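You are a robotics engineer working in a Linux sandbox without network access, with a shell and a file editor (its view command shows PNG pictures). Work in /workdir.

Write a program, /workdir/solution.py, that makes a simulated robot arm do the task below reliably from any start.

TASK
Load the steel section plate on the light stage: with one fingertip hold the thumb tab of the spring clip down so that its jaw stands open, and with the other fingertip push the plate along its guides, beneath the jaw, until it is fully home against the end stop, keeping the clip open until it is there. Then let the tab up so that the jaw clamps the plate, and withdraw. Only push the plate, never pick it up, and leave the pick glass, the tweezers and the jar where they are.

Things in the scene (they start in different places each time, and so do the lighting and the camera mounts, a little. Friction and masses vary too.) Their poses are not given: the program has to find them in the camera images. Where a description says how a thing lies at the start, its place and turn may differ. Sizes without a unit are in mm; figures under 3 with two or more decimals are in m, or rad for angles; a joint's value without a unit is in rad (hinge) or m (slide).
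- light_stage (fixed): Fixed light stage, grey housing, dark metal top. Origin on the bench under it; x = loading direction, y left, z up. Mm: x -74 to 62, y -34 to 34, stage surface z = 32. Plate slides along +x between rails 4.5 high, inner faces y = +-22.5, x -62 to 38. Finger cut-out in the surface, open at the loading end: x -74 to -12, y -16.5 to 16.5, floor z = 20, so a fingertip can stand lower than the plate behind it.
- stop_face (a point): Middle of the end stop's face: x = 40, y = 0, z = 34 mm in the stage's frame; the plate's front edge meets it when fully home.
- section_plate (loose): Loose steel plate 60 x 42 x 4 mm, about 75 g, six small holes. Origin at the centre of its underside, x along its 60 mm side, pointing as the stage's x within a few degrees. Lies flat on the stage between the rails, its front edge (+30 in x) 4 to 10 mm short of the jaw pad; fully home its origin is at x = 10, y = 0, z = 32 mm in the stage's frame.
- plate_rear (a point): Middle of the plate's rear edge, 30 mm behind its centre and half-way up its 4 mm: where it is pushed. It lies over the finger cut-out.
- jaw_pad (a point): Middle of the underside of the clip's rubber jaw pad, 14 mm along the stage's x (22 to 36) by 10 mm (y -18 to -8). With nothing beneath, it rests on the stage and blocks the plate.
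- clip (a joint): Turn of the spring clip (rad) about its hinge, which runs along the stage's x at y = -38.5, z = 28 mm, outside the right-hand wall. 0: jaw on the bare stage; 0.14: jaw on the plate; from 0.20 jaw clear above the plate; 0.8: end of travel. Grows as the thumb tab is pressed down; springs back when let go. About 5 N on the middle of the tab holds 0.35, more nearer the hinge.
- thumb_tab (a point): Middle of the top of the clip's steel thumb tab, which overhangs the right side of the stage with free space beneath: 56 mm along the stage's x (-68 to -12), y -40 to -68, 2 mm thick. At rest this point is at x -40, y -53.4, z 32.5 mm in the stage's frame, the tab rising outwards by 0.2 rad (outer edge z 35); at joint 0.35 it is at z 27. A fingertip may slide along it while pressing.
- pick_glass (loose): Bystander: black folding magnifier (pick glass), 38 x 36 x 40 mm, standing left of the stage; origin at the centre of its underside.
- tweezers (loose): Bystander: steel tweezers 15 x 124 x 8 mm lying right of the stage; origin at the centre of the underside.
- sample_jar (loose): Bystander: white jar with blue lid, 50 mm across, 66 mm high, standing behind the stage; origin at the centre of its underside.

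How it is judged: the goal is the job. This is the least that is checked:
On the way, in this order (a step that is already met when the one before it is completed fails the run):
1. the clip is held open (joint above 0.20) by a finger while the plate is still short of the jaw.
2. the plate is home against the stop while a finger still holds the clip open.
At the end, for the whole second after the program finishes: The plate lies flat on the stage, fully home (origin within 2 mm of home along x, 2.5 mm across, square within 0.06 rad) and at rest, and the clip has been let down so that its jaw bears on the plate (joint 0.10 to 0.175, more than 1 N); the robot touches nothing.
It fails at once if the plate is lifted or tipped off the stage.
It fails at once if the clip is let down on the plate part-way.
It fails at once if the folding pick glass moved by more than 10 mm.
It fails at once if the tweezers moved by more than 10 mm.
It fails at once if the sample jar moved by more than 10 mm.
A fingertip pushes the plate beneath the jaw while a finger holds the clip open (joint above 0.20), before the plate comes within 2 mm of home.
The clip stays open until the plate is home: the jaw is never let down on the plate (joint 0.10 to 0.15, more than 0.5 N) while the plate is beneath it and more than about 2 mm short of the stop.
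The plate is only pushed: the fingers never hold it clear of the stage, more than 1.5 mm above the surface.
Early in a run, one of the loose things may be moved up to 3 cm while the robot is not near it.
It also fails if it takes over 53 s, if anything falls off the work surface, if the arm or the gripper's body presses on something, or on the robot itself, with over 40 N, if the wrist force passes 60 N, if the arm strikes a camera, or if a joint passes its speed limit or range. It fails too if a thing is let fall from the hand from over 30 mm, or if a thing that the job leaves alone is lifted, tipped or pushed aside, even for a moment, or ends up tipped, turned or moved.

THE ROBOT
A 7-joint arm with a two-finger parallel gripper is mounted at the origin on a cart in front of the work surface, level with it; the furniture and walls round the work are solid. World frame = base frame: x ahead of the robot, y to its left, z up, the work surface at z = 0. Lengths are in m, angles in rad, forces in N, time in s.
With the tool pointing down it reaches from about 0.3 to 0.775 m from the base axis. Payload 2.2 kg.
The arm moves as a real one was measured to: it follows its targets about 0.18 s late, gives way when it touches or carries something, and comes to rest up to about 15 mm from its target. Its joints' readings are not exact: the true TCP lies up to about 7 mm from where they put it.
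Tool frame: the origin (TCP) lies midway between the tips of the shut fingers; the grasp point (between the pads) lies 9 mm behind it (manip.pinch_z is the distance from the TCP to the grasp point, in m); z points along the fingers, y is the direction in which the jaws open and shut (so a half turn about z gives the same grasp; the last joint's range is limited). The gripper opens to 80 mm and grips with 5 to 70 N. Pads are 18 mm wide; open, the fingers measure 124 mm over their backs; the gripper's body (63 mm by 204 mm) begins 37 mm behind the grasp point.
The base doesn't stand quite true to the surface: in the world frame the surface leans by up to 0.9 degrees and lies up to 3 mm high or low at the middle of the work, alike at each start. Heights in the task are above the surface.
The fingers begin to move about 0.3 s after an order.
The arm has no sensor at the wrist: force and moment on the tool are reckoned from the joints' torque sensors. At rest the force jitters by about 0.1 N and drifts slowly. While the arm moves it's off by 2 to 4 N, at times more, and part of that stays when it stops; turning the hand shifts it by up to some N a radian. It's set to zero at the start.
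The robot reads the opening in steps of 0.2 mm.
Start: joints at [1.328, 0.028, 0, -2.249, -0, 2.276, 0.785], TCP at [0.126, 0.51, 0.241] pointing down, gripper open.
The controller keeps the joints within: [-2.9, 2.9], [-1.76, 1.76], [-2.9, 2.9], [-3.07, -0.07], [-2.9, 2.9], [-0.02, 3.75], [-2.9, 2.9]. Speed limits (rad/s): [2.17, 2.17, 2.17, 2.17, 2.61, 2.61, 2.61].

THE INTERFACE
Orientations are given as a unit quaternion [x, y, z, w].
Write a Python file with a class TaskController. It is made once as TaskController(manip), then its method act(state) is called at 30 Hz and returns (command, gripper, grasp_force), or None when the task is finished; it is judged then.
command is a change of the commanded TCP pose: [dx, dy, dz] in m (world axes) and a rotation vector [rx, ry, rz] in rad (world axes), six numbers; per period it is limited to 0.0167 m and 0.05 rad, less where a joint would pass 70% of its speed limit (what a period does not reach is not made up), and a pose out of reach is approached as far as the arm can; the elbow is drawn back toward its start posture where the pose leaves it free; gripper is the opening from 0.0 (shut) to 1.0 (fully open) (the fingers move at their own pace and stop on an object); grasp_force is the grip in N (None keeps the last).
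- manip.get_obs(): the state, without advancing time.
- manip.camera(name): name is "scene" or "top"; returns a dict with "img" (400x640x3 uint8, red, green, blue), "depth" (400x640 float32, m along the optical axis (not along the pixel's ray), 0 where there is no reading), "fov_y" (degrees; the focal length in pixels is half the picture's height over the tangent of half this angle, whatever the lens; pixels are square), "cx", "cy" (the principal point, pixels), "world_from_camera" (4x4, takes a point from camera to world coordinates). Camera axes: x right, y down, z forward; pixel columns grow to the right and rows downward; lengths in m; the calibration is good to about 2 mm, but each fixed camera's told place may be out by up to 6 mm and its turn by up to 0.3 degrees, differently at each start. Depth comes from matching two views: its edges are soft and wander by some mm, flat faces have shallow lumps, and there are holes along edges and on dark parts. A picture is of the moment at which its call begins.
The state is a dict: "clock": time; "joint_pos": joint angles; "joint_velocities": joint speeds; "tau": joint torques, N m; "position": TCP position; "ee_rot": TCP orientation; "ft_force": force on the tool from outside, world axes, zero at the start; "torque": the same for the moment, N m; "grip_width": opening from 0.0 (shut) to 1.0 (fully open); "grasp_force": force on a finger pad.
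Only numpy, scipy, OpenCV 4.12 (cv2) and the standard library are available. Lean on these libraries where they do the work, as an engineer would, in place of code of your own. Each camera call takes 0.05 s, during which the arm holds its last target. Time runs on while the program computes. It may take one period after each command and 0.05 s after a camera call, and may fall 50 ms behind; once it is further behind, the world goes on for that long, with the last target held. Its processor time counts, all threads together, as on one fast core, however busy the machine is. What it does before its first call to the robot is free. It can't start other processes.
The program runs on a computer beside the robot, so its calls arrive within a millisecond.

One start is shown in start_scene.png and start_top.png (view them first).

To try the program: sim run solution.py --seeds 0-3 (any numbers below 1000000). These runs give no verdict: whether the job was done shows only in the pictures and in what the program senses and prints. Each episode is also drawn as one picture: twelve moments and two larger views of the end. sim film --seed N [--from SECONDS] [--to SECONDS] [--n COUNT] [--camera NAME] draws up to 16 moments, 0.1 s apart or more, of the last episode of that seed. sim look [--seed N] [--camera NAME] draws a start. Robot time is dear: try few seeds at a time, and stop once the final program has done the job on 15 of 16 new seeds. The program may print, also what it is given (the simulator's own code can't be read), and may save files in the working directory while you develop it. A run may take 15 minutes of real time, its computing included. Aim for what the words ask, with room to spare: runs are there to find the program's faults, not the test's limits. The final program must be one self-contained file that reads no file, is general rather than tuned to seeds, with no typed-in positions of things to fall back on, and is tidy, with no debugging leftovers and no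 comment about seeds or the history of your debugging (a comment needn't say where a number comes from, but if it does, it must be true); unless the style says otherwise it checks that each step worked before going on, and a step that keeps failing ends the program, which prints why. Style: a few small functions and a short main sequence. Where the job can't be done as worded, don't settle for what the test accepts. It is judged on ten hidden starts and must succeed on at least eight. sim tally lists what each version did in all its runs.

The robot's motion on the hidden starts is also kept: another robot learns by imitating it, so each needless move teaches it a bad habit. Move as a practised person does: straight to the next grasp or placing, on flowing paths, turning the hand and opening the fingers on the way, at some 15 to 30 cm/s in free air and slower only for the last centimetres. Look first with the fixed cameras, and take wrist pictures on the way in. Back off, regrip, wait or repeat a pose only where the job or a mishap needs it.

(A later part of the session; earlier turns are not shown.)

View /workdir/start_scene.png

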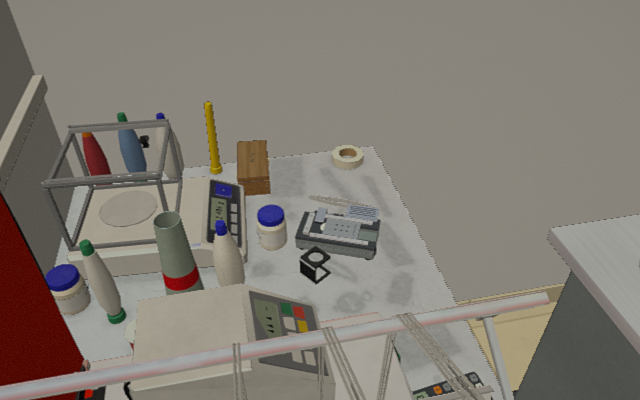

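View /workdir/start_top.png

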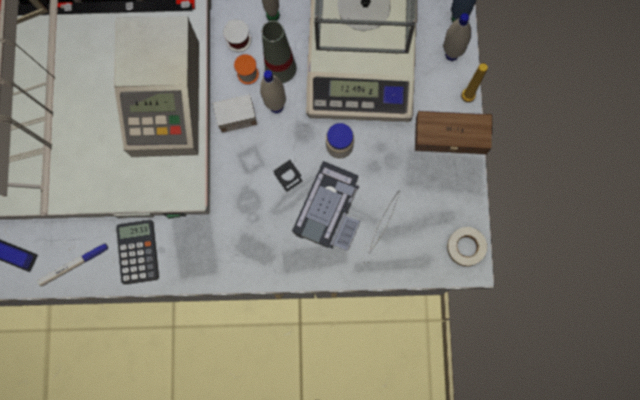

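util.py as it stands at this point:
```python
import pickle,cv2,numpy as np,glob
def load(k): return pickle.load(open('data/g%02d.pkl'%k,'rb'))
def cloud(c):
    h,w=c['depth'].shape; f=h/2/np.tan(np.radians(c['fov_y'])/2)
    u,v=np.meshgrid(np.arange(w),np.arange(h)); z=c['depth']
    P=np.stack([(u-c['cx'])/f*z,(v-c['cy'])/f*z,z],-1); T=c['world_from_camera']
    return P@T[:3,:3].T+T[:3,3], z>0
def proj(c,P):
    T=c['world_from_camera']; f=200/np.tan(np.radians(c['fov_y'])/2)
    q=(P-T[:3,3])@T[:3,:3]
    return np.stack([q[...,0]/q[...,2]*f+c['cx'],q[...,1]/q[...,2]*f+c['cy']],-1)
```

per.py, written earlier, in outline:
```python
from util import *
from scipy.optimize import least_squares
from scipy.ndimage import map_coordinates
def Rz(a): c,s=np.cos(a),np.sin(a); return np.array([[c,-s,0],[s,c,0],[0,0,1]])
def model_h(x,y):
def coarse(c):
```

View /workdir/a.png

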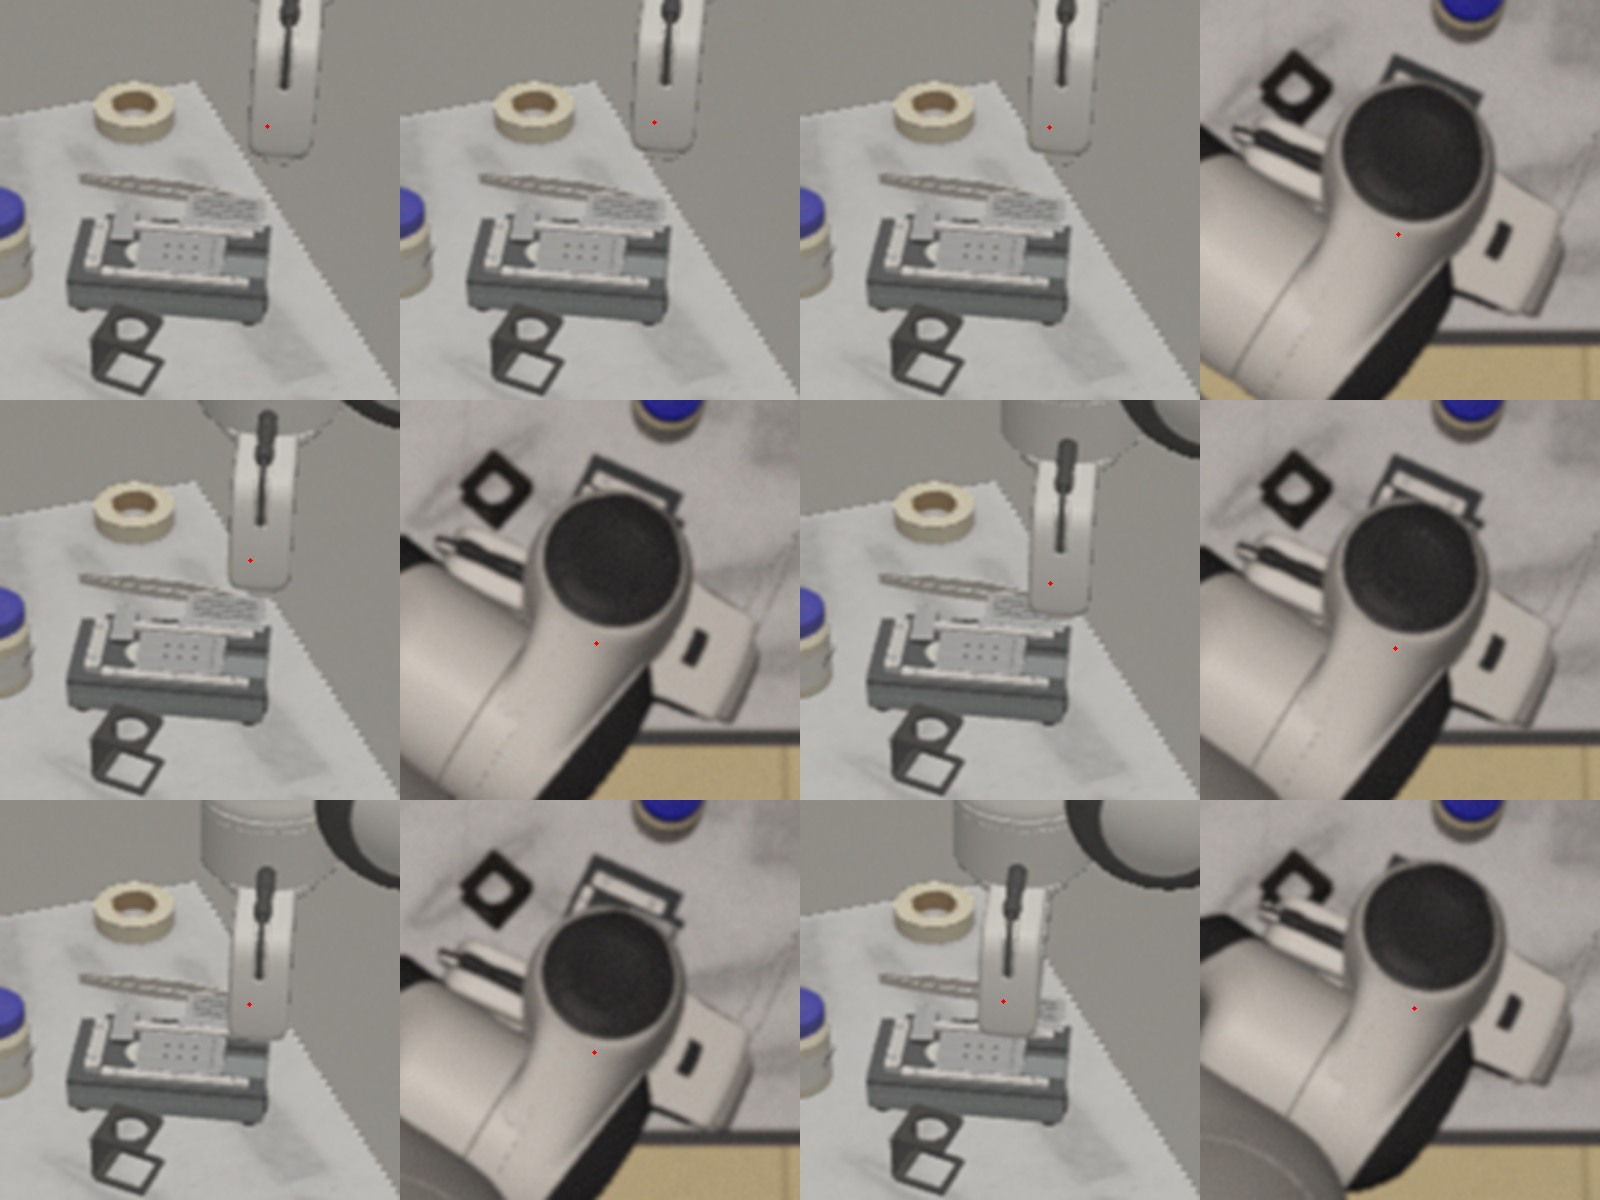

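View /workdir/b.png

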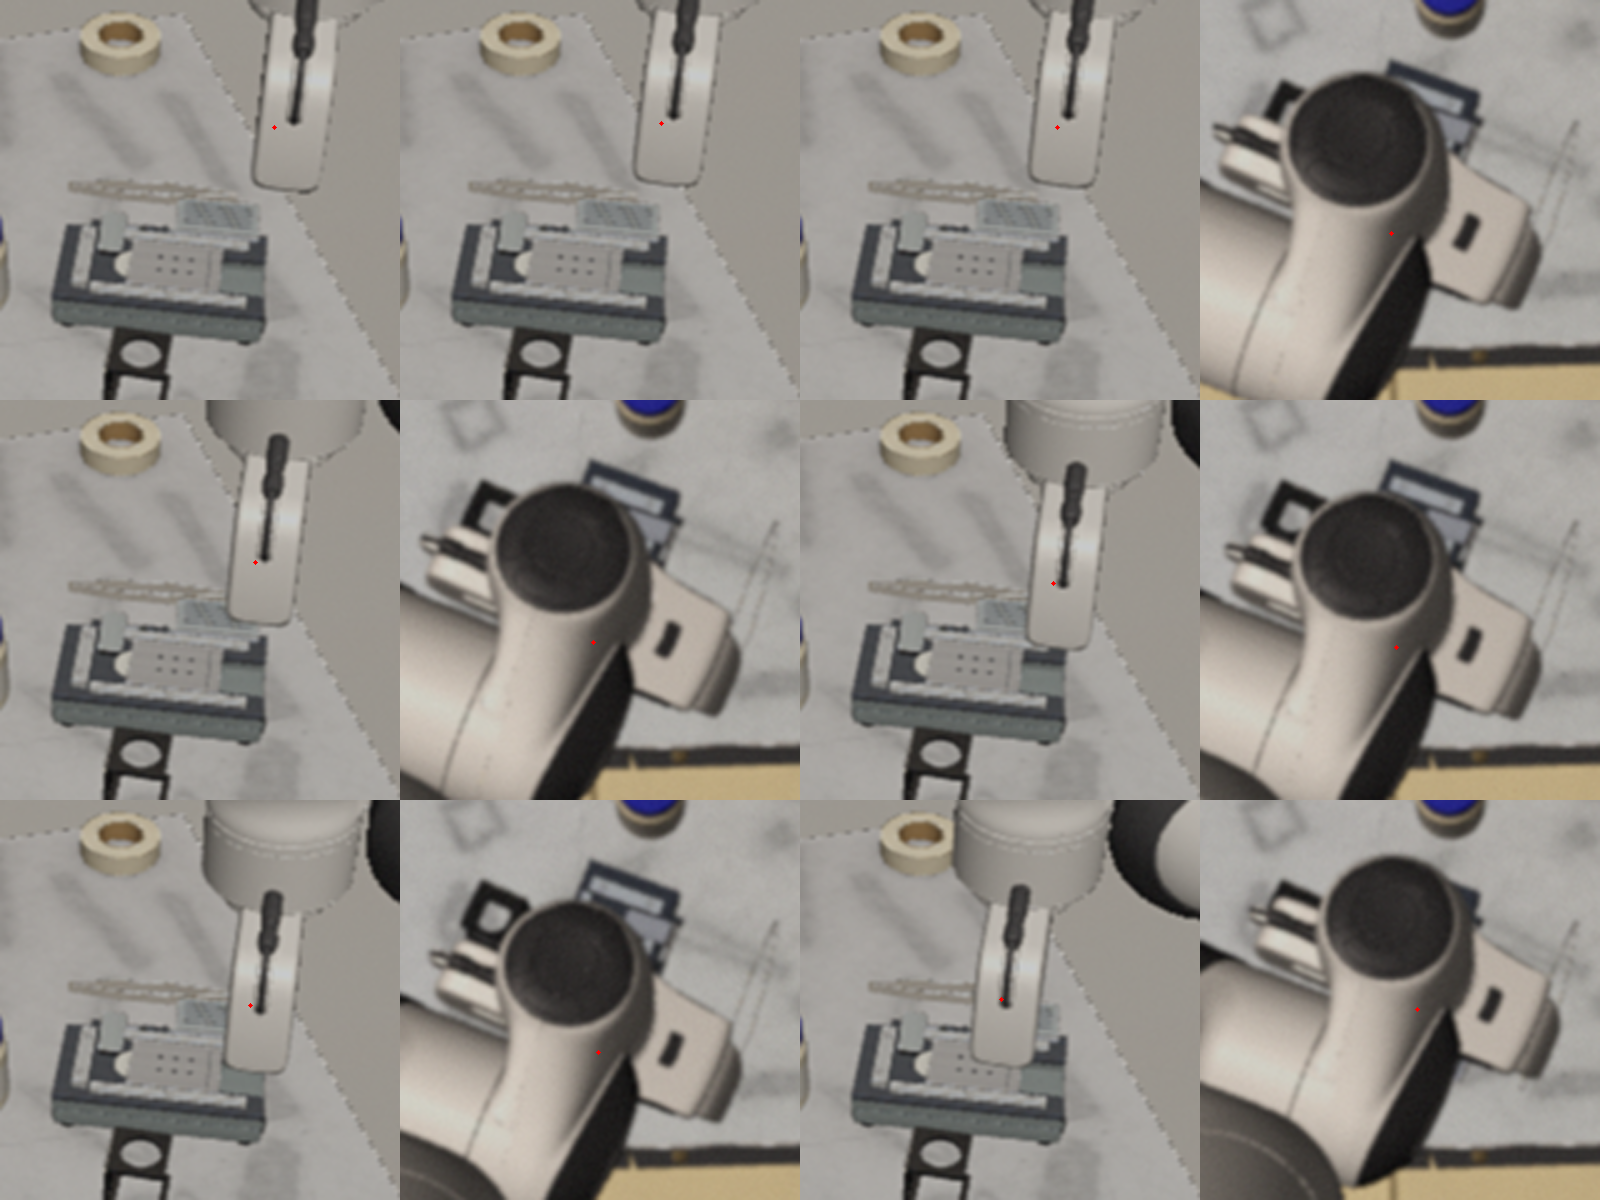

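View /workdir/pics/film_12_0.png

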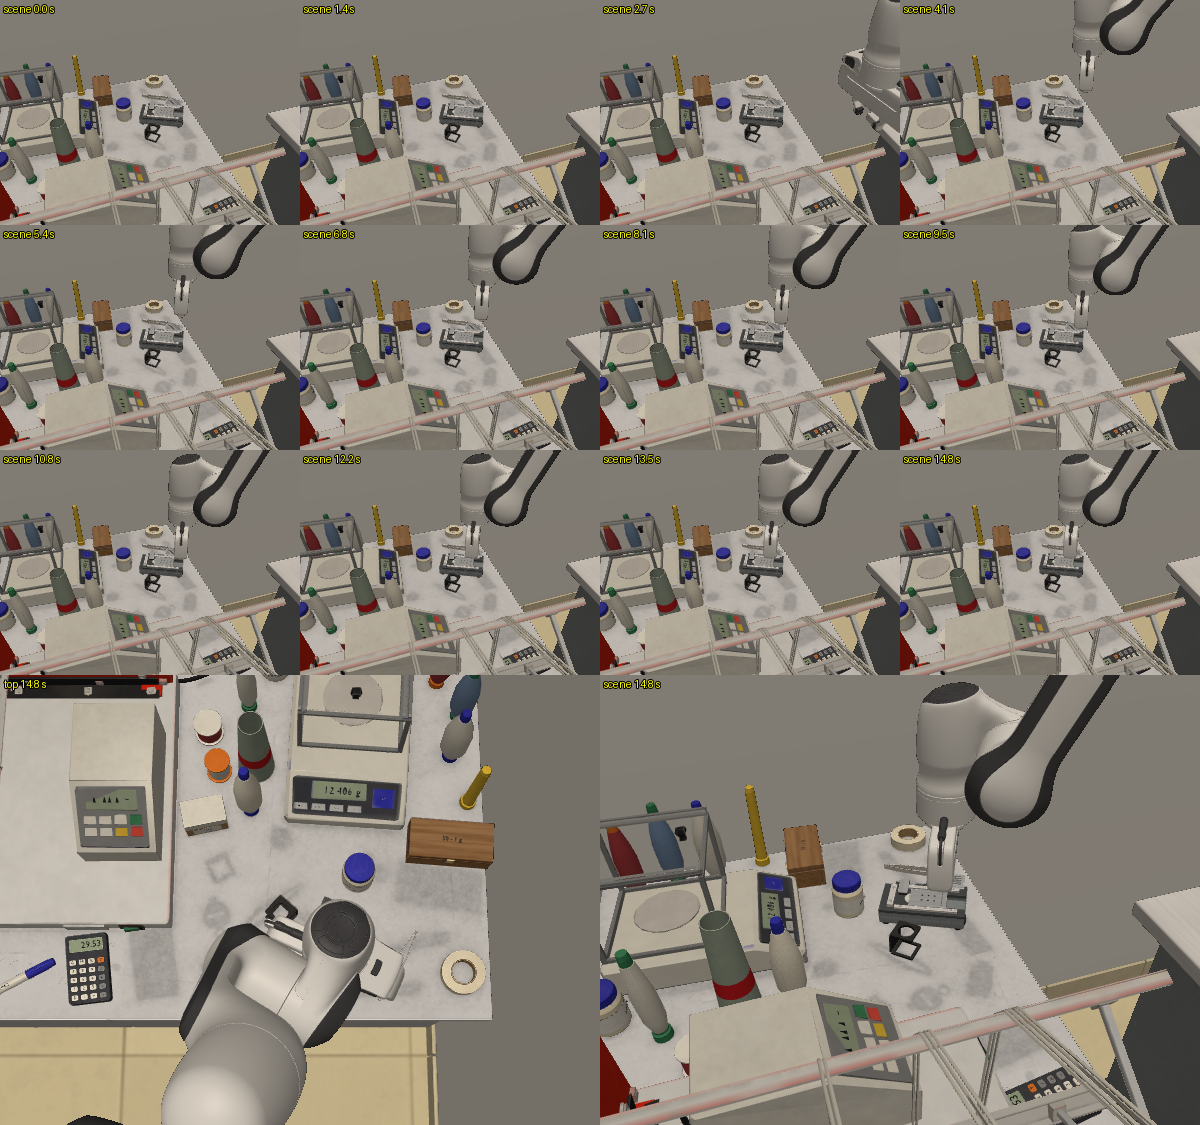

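```bash
cd /workdir; cat > v4.py <<'E'
from util import *
from scipy.spatial.transform import Rotation as Rot
S=3
def plot(im,a,b,col,o):
    u=(a*S+o[0]).astype(int); v=(o[1]-b*S).astype(int); m=(u>=0)&(u<im.shape[1])&(v>=0)&(v<im.shape[0]); im[v[m],u[m]]=col
im=np.zeros((1300,1500,3),np.uint8)
for o in((400,900),(1150,300),(1150,950)):
  for g in range(-400,401,20):
    c=(90,90,90) if g==0 else (35,35,35)
    if abs(g)<=120: cv2.line(im,(o[0]+g*S,o[1]-(900 if o[0]<500 else 300)),(o[0]+g*S,o[1]+300),c)
    if abs(g)<=100 or (o[0]<500 and g>0): cv2.line(im,(o[0]-360,o[1]-g*S),(o[0]+360,o[1]-g*S),c)
for k,col in((0,(0,255,0)),(1,(255,100,255))):
  log,pics,stage=pickle.load(open('data/e%02d.pkl'%k,'rb'))
  for n,o,c in pics[-10:]:
    if n!='scene': continue
    P,ok=cloud(c); Q=(P[ok]-o['position'])@Rot.from_quat(o['ee_rot']).as_matrix()*[1000,-1000,-1000]
    Q=Q[(abs(Q[:,0])<60)&(abs(Q[:,1])<130)&(Q[:,2]>20)&(Q[:,2]<300)]
    m=abs(Q[:,0])<12; plot(im,Q[m,1],Q[m,2],col,(400,900))
    m=(Q[:,2]>50)&(Q[:,2]<85); plot(im,Q[m,0],Q[m,1]-50,col,(1150,300))
    m=(Q[:,2]>135)&(Q[:,2]<160); plot(im,Q[m,0],Q[m,1],col,(1150,950))
cv2.imwrite('a.png',im)
E
python3 v4.py
```

View /workdir/a.png

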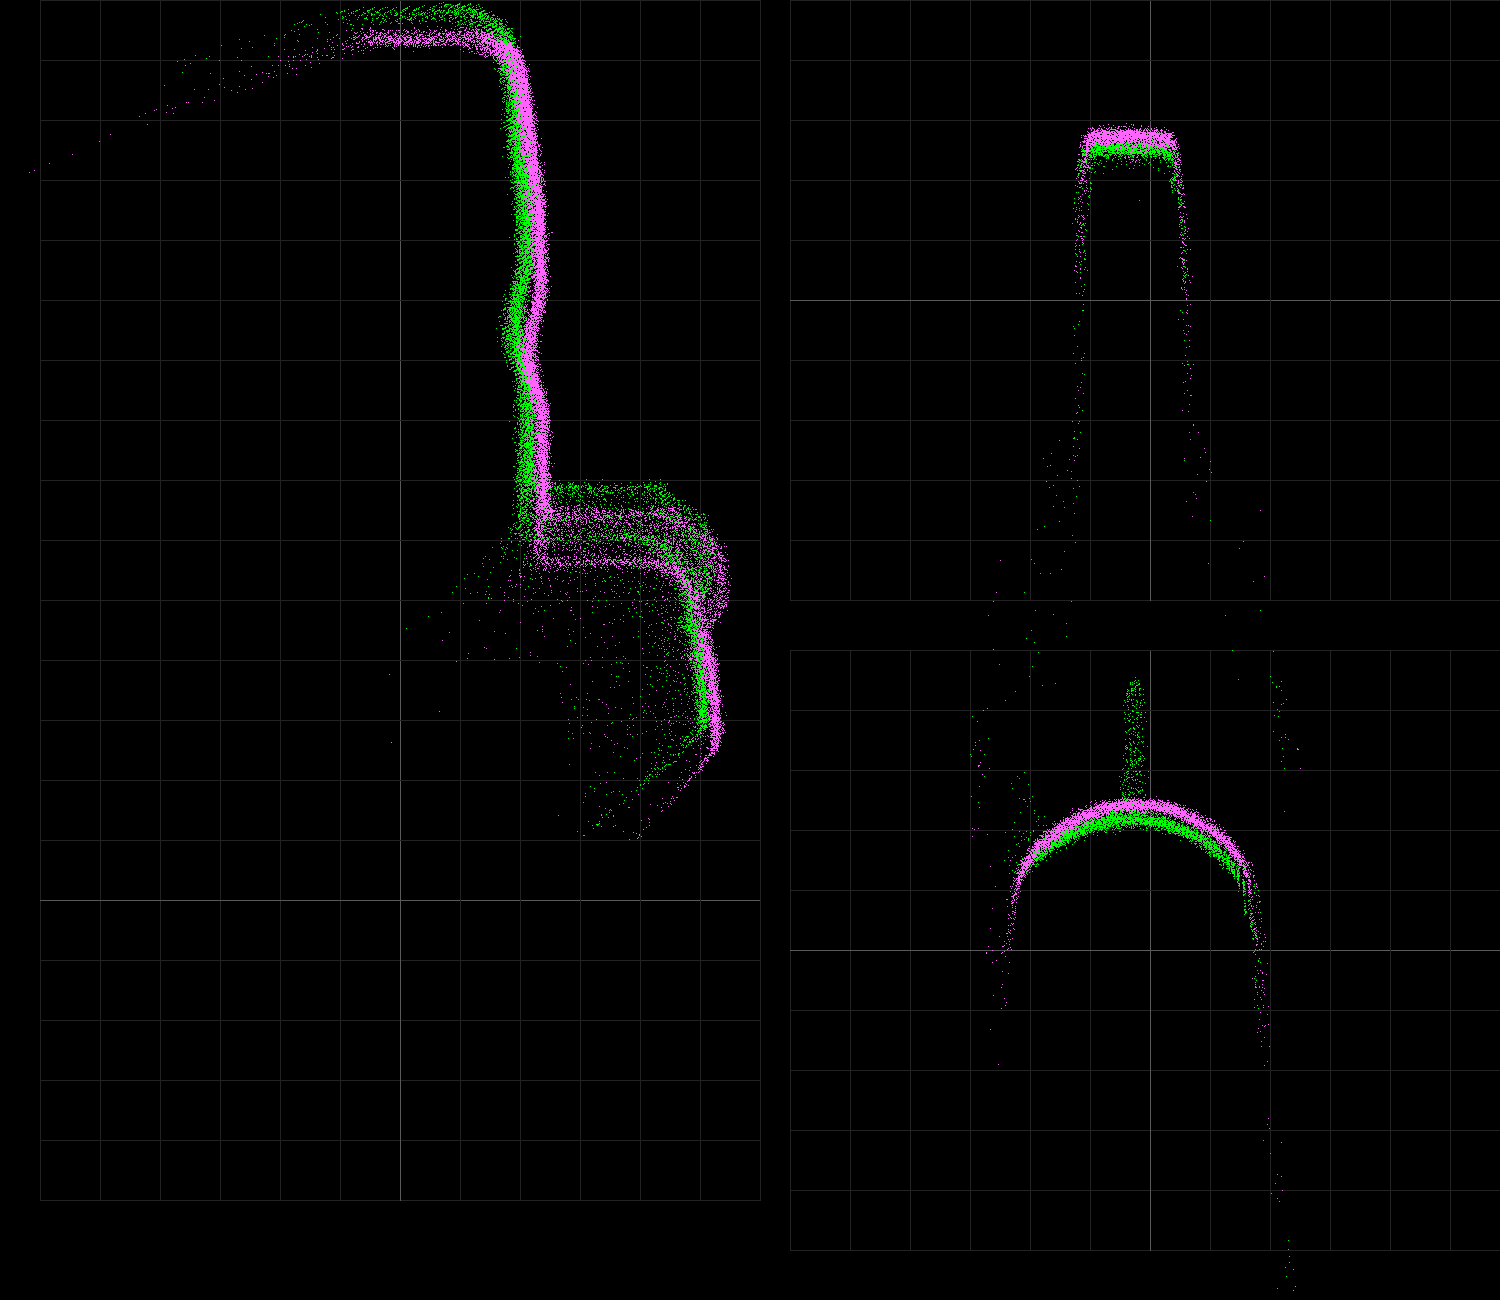

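```bash
cd /workdir; cat > v5.py <<'E'
from per import *
# align top-camera orthos by ECC to a rough template, then average
res=.5; ext=(-90,80,-80,50)
x,y=np.meshgrid(np.arange(ext[0],ext[1],res),np.arange(ext[3],ext[2],-res))
T=np.full(x.shape,150,np.float32)
for x0,x1,y0,y1,v in((-74,62,-34,34,50),(-74,-45,-16.5,16.5,95),(-62,38,22.5,28.5,170),(-62,20,-28.5,-22.5,170),(40,50,-26,26,170),(-45,15,-21,21,130),(20,38,-40,-8,130)):
    T[(x>x0)&(x<x1)&(y>y0)&(y<y1)]=v
T=cv2.GaussianBlur(T,(0,0),3)
acc=[];acs=[]
for k in range(8):
    d=load(k); c=dict(d['top'][0]); c['img']=np.mean([q['img'] for q in d['top']],0).astype(np.float32)
    _,px,py,yaw=coarse(c); p=np.array([px,py,0])/1000
    P,ok=cloud(c); Q=(P[ok]-p)@Rz(yaw)*1000; p[2]=(np.median(Q[(abs(Q[:,0]+15)<25)&(abs(Q[:,1])<20),2])-36)/1000
    for it in range(3):
        im=ortho(c,p,yaw,36,res); W=np.eye(2,3,dtype=np.float32)
        cc,W=cv2.findTransformECC(T,im.mean(2),W,cv2.MOTION_EUCLIDEAN)
        o=np.array([90/res,50/res]); s=(W@np.r_[o,1]-o)*res
        p+=Rz(yaw)@[s[0],-s[1],0]/1000; yaw-=np.arctan2(W[1,0],W[0,0])
    print(k,cc,p,np.degrees(yaw)); acc.append(ortho(c,p,yaw,36,1/7))
im=np.mean(acc,0); im=np.clip(im*1.3,0,255).astype(np.uint8)[:,:,::-1].copy()
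for g in range(-90,81,10):
    for h in range(-80,51,10): cv2.circle(im,((g+90)*7,(50-h)*7),2 if g and h else 3,(0,0,255),-1)
cv2.imwrite('a.png',im)
E
python3 v5.py
```

View /workdir/a.png

```text
0 0.7747508855280144 [ 0.50460628 -0.23864499  0.00264466] -25.20394976440444
1 0.7516510222447704 [ 0.5207286  -0.16164372  0.0009376 ] -21.98551217148319
2 0.7356323079374334 [ 0.53544741 -0.12063165 -0.00409392] 12.351508710264444
3 0.7433218100378955 [ 0.52561285 -0.22901129 -0.00210127] -2.1025824205613897
4 0.7481079347028843 [ 0.50845636 -0.26453059 -0.00767962] -6.2110967002281035
5 0.7473367228793114 [ 0.48034632 -0.17989814 -0.00052462] -14.19717804333863
6 0.7406924263245336 [ 0.52463747 -0.1879655  -0.00350663] -16.27389709379338
7 0.789101279997895 [ 4.89632466e-01 -2.22942202e-01  1.54045370e-04] -10.534072164682748
```

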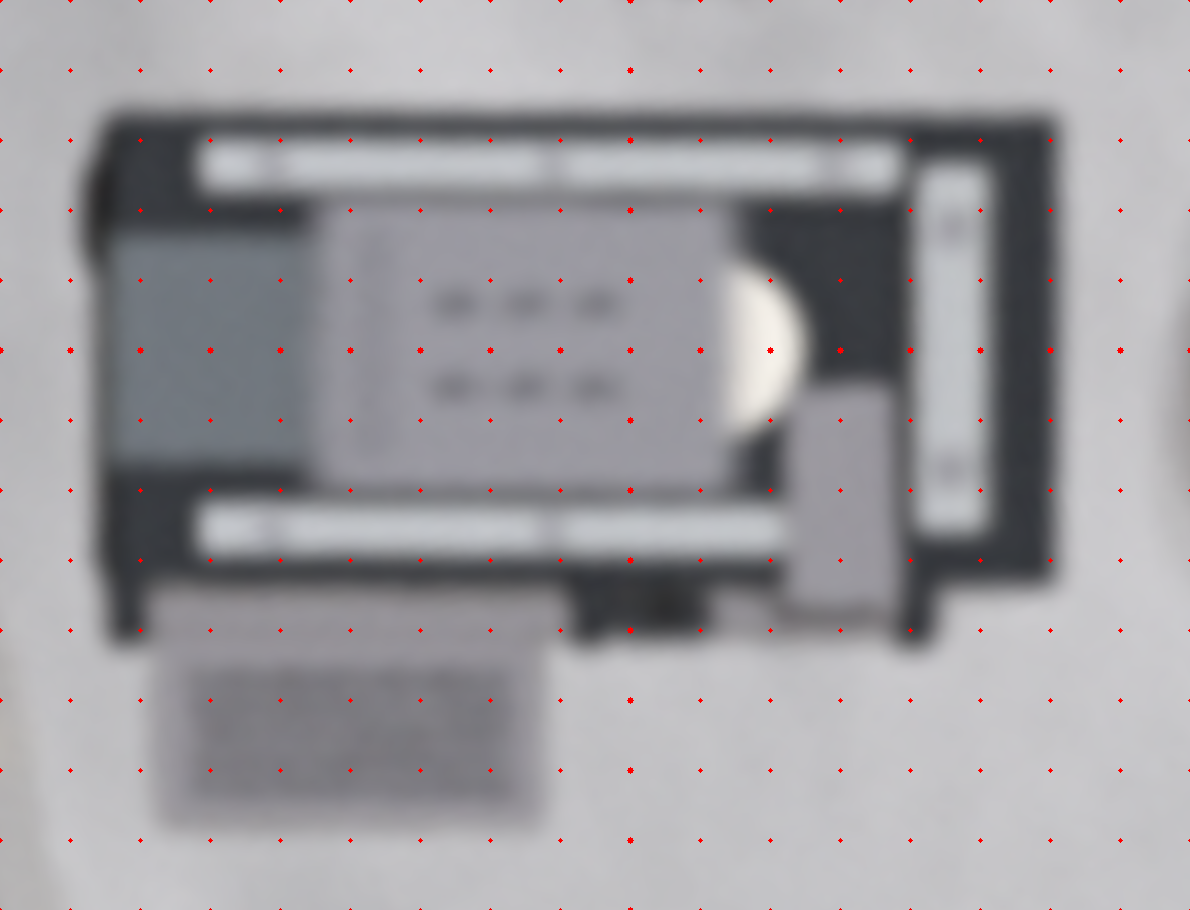

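```bash
cd /workdir; cat > vis.py <<'E'
import cv2
import numpy as np
from scipy.optimize import least_squares
from scipy.spatial.transform import Rotation
MM=1e-3
G=dict(stop_x=50.5,stop_y=27,stop_z=40,jx0=21,jx1=37,jy=-5,jz0=38.,jz1=40.,rail=30.5,foot=4,jy0=-39.5,jt=0.)
HINGE=np.array([0,-38.5,28.])
def turn(axis,a): return Rotation.from_euler(axis,a).as_matrix()
def focal(c): return c['img'].shape[0]/2/np.tan(np.radians(c['fov_y'])/2)
def project(c,P):
    T=c['world_from_camera']; q=(P-T[:3,3])@T[:3,:3]
    return q[...,:2]/q[...,2:]*focal(c)+[c['cx'],c['cy']]
def points(c,box=np.s_[0:400,0:640]):
    v,u=np.mgrid[box]; z=np.where(c['depth'][box]>0,c['depth'][box],np.nan); f=focal(c); T=c['world_from_camera']
    return np.stack([(u-c['cx'])/f*z,(v-c['cy'])/f*z,z],-1)@T[:3,:3].T+T[:3,3]
def block(x0,x1,y0,y1,z0,z1):
    ring=[(x0,y0),(x1,y0),(x1,y1),(x0,y1)]
    return np.array([[(x,y,z) for x,y in ring] for z in(z0,z1)],float)
def hinged(s,a): return (s-HINGE)@turn('x',a).T+HINGE
BENCH,TAB,FLOOR,BODY,LAMP,RAIL,PLATE,PAD,JAW=range(9)
def solids(plate,clip):
    a=np.linspace(0,2*np.pi,16,endpoint=False); g=G
    lamp=np.array([np.c_[10+15*np.cos(a),15*np.sin(a),0*a+32]]*2)
    return [(TAB,hinged(block(-68,-12,-68,-35,27.5,29.5),clip-.2)),
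      (BODY,block(-74,62,-34,-16.5,g['foot'],32)),(FLOOR,block(-74,-12,-16.5,16.5,g['foot'],20)),(BODY,block(-12,62,-16.5,16.5,g['foot'],32)),(BODY,block(-74,62,16.5,34,g['foot'],32)),
      (LAMP,lamp),(RAIL,block(-62,20,-g['rail'],-22.5,32,36.5)),(RAIL,block(40,g['stop_x'],-g['stop_y'],g['stop_y'],32,g['stop_z'])),
      (PLATE,block(plate-30,plate+30,-21,21,32,36)),(PAD,hinged(block(22,36,-18,-8,32,g['jz0']),clip)),
      (JAW,hinged(block(g['jx0'],g['jx1'],g['jy0'],g['jy'],g['jz0'],g['jz1']),clip+g['jt'])),(RAIL,block(-62,38,22.5,g['rail'],32,36.5))]
SS=4
def labels(c,box,origin,yaw,plate,clip):
    h,w=c['depth'][box].shape; L=np.zeros((h*SS,w*SS),np.uint8); R=turn('z',yaw).T*MM
    for m,s in solids(plate,clip):
        uv=(project(c,s@R+origin)-[box[1].start,box[0].start]+.5)*SS-.5
        uv=np.round(uv*16).astype(np.int32)
        cv2.fillConvexPoly(L,cv2.convexHull(uv.reshape(-1,2)),2*m+1,shift=4)
        cv2.fillConvexPoly(L,uv[1],2*m,shift=4)
    return L
def shades(L,grey):
    l=L[SS//2::SS,SS//2::SS]; lut=np.zeros(256,np.float32)
    for k in np.unique(l): lut[k]=np.median(grey[l==k])
    return lut
def paint(L,lut): return cv2.resize(cv2.LUT(L,lut),None,fx=1/SS,fy=1/SS,interpolation=cv2.INTER_AREA)
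def window(c,origin,yaw):
    uv=project(c,block(-90,78,-75,45,0,55).reshape(-1,3)@turn('z',yaw).T*MM+origin)
    (u0,v0),(u1,v1)=np.clip([uv.min(0),uv.max(0)],0,c['depth'].shape[::-1]).astype(int)
    return np.s_[v0:v1,u0:u1]
def fit(c,origin,yaw,plate=-15.,blurs=(3,1.5,.8)):
    box=window(c,origin,yaw); grey=cv2.cvtColor(c['img'][box],cv2.COLOR_RGB2GRAY).astype(np.float32); P=points(c,box)
    eye=c['world_from_camera'][:3,3]
    x=np.r_[origin[:2]/MM,np.degrees(yaw),plate]; z=origin[2]
    draw=lambda x:labels(c,box,np.r_[x[:2]*MM,z],np.radians(x[2]),x[3],0)
    for blur in blurs:
        L=draw(x); lut=shades(L,grey); l=L[SS//2::SS,SS//2::SS]
        m=cv2.dilate(np.isin(l//2,(BODY,RAIL,PLATE,FLOOR,LAMP,JAW)).astype(np.uint8),np.ones((5,5)))>0
        f=lambda x:cv2.GaussianBlur(paint(draw(x),lut)-grey,(0,0),blur)[m]
        J=lambda x:np.column_stack([(f(x+d)-f(x-d))/2 for d in np.eye(4)])
        r=least_squares(f,x,J,loss='soft_l1',f_scale=12,max_nfev=4); x=r.x
        l=draw(x)[SS//2::SS,SS//2::SS]
        dz=np.nanmedian(P[l==2*PLATE][:,2])-z-36*MM
        ray=np.r_[x[:2]*MM,z+36*MM]-eye; x[:2]+=ray[:2]/ray[2]*dz/MM; z+=dz
    L=draw(x); im=paint(L,shades(L,grey))
    return np.r_[x[:2]*MM,z],np.radians(x[2]),x[3],np.corrcoef(im[m],grey[m])[0,1],(grey,im,m)
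E
cat > v6.py <<'E'
from vis import *; from per import coarse,load; import time
t=[];R=[]
for k in range(8):
    c=load(k)['scene'][0]; _,x,y,yaw=coarse(c); t0=time.time()
    o,yaw,pl,cc,(g,im,m)=fit(c,np.array([x,y,0])*MM,yaw); print(k,np.round(o*1e3,1),'%.2f %.1f %.3f t%.2f'%(np.degrees(yaw),pl,cc,time.time()-t0)); R.append((c,o,yaw,pl))
    f=lambda a:cv2.resize(np.pad(a,((0,100),(0,100)))[:85,:125],None,fx=4,fy=4,interpolation=cv2.INTER_CUBIC)
    t.append(np.hstack([f(g),f(im),f((g-im)*m+128)]))
cv2.imwrite('a.png',np.vstack(t[:4]))
import pickle; pickle.dump(R,open('data/fits.pk','wb'))
E
python3 v6.py
```

View /workdir/a.png

```text
0 [ 496.3 -237.9   -1.3] -24.27 -12.7 0.864 t0.07
1 [ 514.7 -157.    -7.8] -21.68 -14.0 0.829 t0.06
2 [ 542.1 -131.9   -9.3] 12.38 -14.3 0.864 t0.06
3 [ 527.2 -226.3   -4.4] -2.15 -16.7 0.895 t0.06
4 [ 511.  -268.7    1.4] -5.59 -14.7 0.880 t0.05
5 [ 483.1 -182.6    0.8] -14.66 -17.4 0.885 t0.04
6 [ 522.3 -185.    -2.5] -15.83 -15.9 0.890 t0.06
7 [ 497.2 -220.7   -0.8] -10.87 -12.1 0.891 t0.04
[ WARN:0@1.414] global loadsave.cpp:1063 imwrite_ Unsupported depth image for selected encoder is fallbacked to CV_8U.
```

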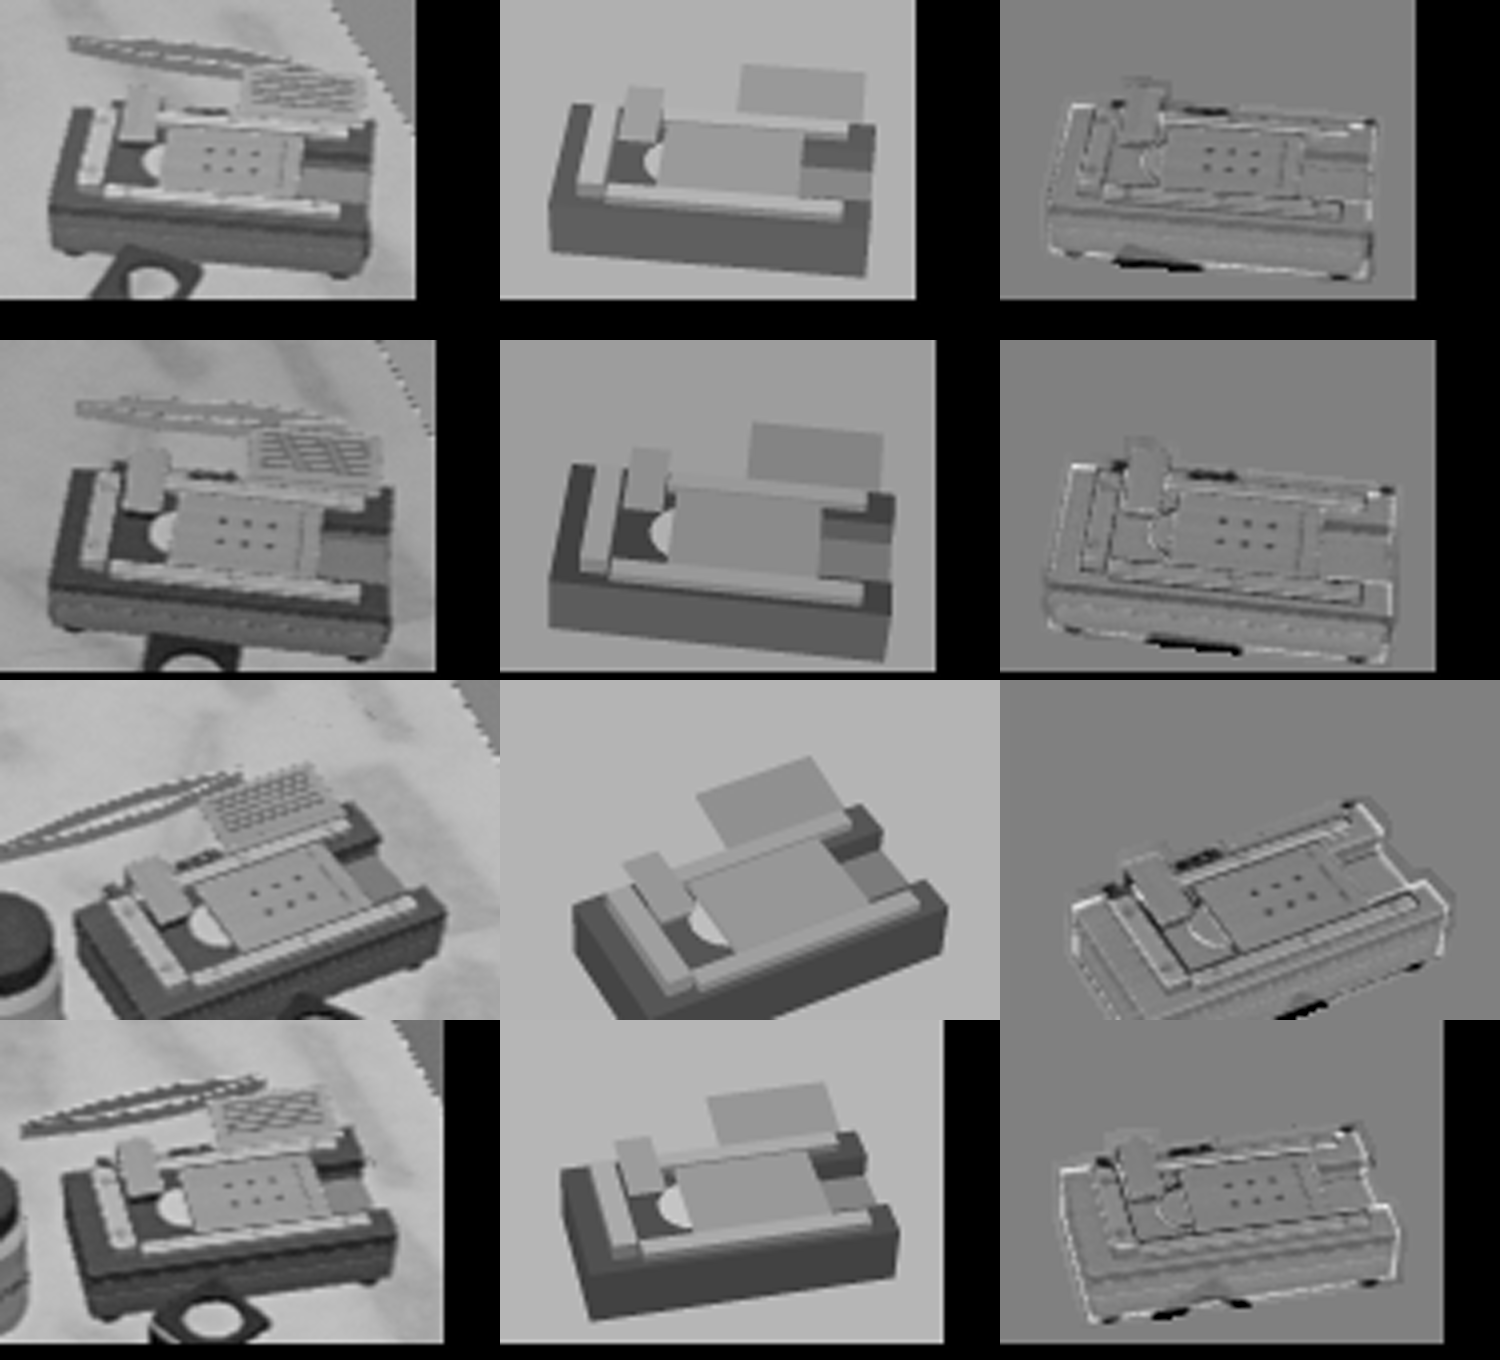

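```bash
cd /workdir; cat >> vis.py <<'E'
def hand_offset(c,st,dbg=False):
    R=Rotation.from_quat(st['ee_rot']).as_matrix()*[1,-1,-1]
    uv=project(c,block(-60,60,-20,125,40,200).reshape(-1,3)@R.T*MM+st['position'])
    (u0,v0),(u1,v1)=np.clip([uv.min(0),uv.max(0)],0,c['depth'].shape[::-1]).astype(int)
    P=(points(c,np.s_[v0:v1,u0:u1]).reshape(-1,3)-st['position'])@R/MM
    eye=(c['world_from_camera'][:3,3]-st['position'])@R; eye=eye[:2]/np.linalg.norm(eye[:2])
    d=np.zeros(3)
    for gate in (16,8,4,4):
        x,y,z=(P-d).T; r=np.hypot(x,y)
        m=(abs(z-160)<12)&(abs(r-44)<gate)&(x*eye[0]+y*eye[1]>.5*r)
        s=(abs(y-68)<12)&(abs(abs(x)-12)<4)&(abs(z-116)<gate)
        if m.sum()<100 or s.sum()<15: return None
        d[:2]+=np.linalg.lstsq(np.c_[x[m],y[m]]/r[m,None],r[m]-44,rcond=None)[0]
        d[2]+=np.median(z[s])-116
    if dbg:
        x,y,z=(P-d).T; e=(abs(x)<10)&(abs(z-70)<10)&(abs(y-102)<10)
        w=(abs(y-102)<5)&(abs(z-70)<10)&(abs(x)<30)
        print(np.round(d,1),m.sum(),s.sum(),'rms %.1f %.1f endface %.1f xmid %.1f'%(np.std(r[m]),np.std(z[s]),np.median(y[e]),np.mean(np.percentile(x[w],[5,95])) if w.any() else 0))
    return R@d*MM
E
cat > v7.py <<'E'
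from vis import *; import pickle,time
for k in(0,1):
  log,pics,stage=pickle.load(open('data/e%02d.pkl'%k,'rb'))
  for n,o,c in pics[2:]:
    if n=='scene':
        print('%.2f'%o['clock'],np.round(o['position']*1e3),end=' '); t=time.time()
        if hand_offset(c,o,True) is None: print()
print(time.time()-t)
E
python3 v7.py
```

```text
2.53 [318.  71. 179.] 
2.85 [342. -13. 167.] [-4.3  0.2  6.8] 1579 135 rms 1.0 1.2 endface 100.7 xmid 2.0
3.17 [374. -89. 156.] [-5.2  0.   6.1] 1290 96 rms 1.0 0.9 endface 100.4 xmid 2.5
3.48 [ 400. -151.  146.] [-5.5  0.2  5.4] 1107 91 rms 1.1 1.2 endface 101.1 xmid 2.4
3.80 [ 419. -198.  139.] [-5.8 -1.   6.2] 926 90 rms 1.1 1.3 endface 101.3 xmid 0.3
4.12 [ 431. -224.  134.] [-6.4 -1.   5.3] 820 97 rms 1.4 1.3 endface 101.1 xmid 1.1
4.43 [ 436. -234.  131.] [-6.3 -0.4  5.2] 742 76 rms 1.3 1.1 endface 100.8 xmid 0.0
6.02 [ 439. -235.  127.] [-4.8 -0.5  5.2] 758 73 rms 1.5 1.2 endface 100.8 xmid -0.5
7.62 [ 437. -234.  101.] [-5.3 -0.4  4.3] 681 74 rms 1.2 1.4 endface 100.9 xmid -1.5
9.22 [ 436. -233.   82.] [-5.4 -1.1  5.3] 670 79 rms 1.2 1.3 endface 101.8 xmid -2.4
10.82 [ 435. -233.   63.] [-6.5 -1.   3.9] 616 69 rms 1.2 1.3 endface 101.9 xmid -0.2
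13.42 [ 464. -247.   63.] [-6.7  0.3  4.6] 597 90 rms 1.1 1.6 endface 99.0 xmid -2.0
2.53 [328. 115. 178.] 
2.85 [355.  38. 166.] [-1.9  3.5 -2.9] 1811 189 rms 1.1 1.3 endface 101.8 xmid 2.3
3.17 [386. -30. 156.] [-3.5  3.3 -2.6] 1455 123 rms 0.9 0.8 endface 101.8 xmid 1.8
3.48 [414. -85. 146.] [-4.5  4.2 -4. ] 1210 116 rms 1.0 1.1 endface 100.9 xmid 2.3
3.80 [ 433. -127.  139.] [-4.6  4.2 -4. ] 1153 134 rms 1.0 1.3 endface 100.5 xmid 0.9
4.12 [ 446. -150.  134.] [-4.6  4.  -3.9] 1041 125 rms 1.0 1.7 endface 101.2 xmid -1.6
4.43 [ 451. -159.  132.] [-5.6  4.2 -4.4] 1038 138 rms 1.0 1.4 endface 101.1 xmid -0.3
6.02 [ 454. -158.  129.] [-5.   4.  -3.6] 1058 121 rms 1.1 1.1 endface 100.7 xmid -1.4
7.62 [ 452. -158.  101.] [-4.7  3.9 -3.9] 922 91 rms 1.2 1.3 endface 101.5 xmid -1.8
9.22 [ 451. -158.   82.] [-5.1  3.4 -3.5] 896 107 rms 1.1 1.6 endface 101.2 xmid -1.4
10.82 [ 451. -158.   63.] [-4.8  3.6 -2.8] 854 111 rms 1.1 1.3 endface 100.9 xmid -1.7
13.42 [ 479. -171.   63.] [-5.4  4.3 -2.7] 860 97 rms 1.2 1.3 endface 100.1 xmid -2.3
0.002789020538330078
```

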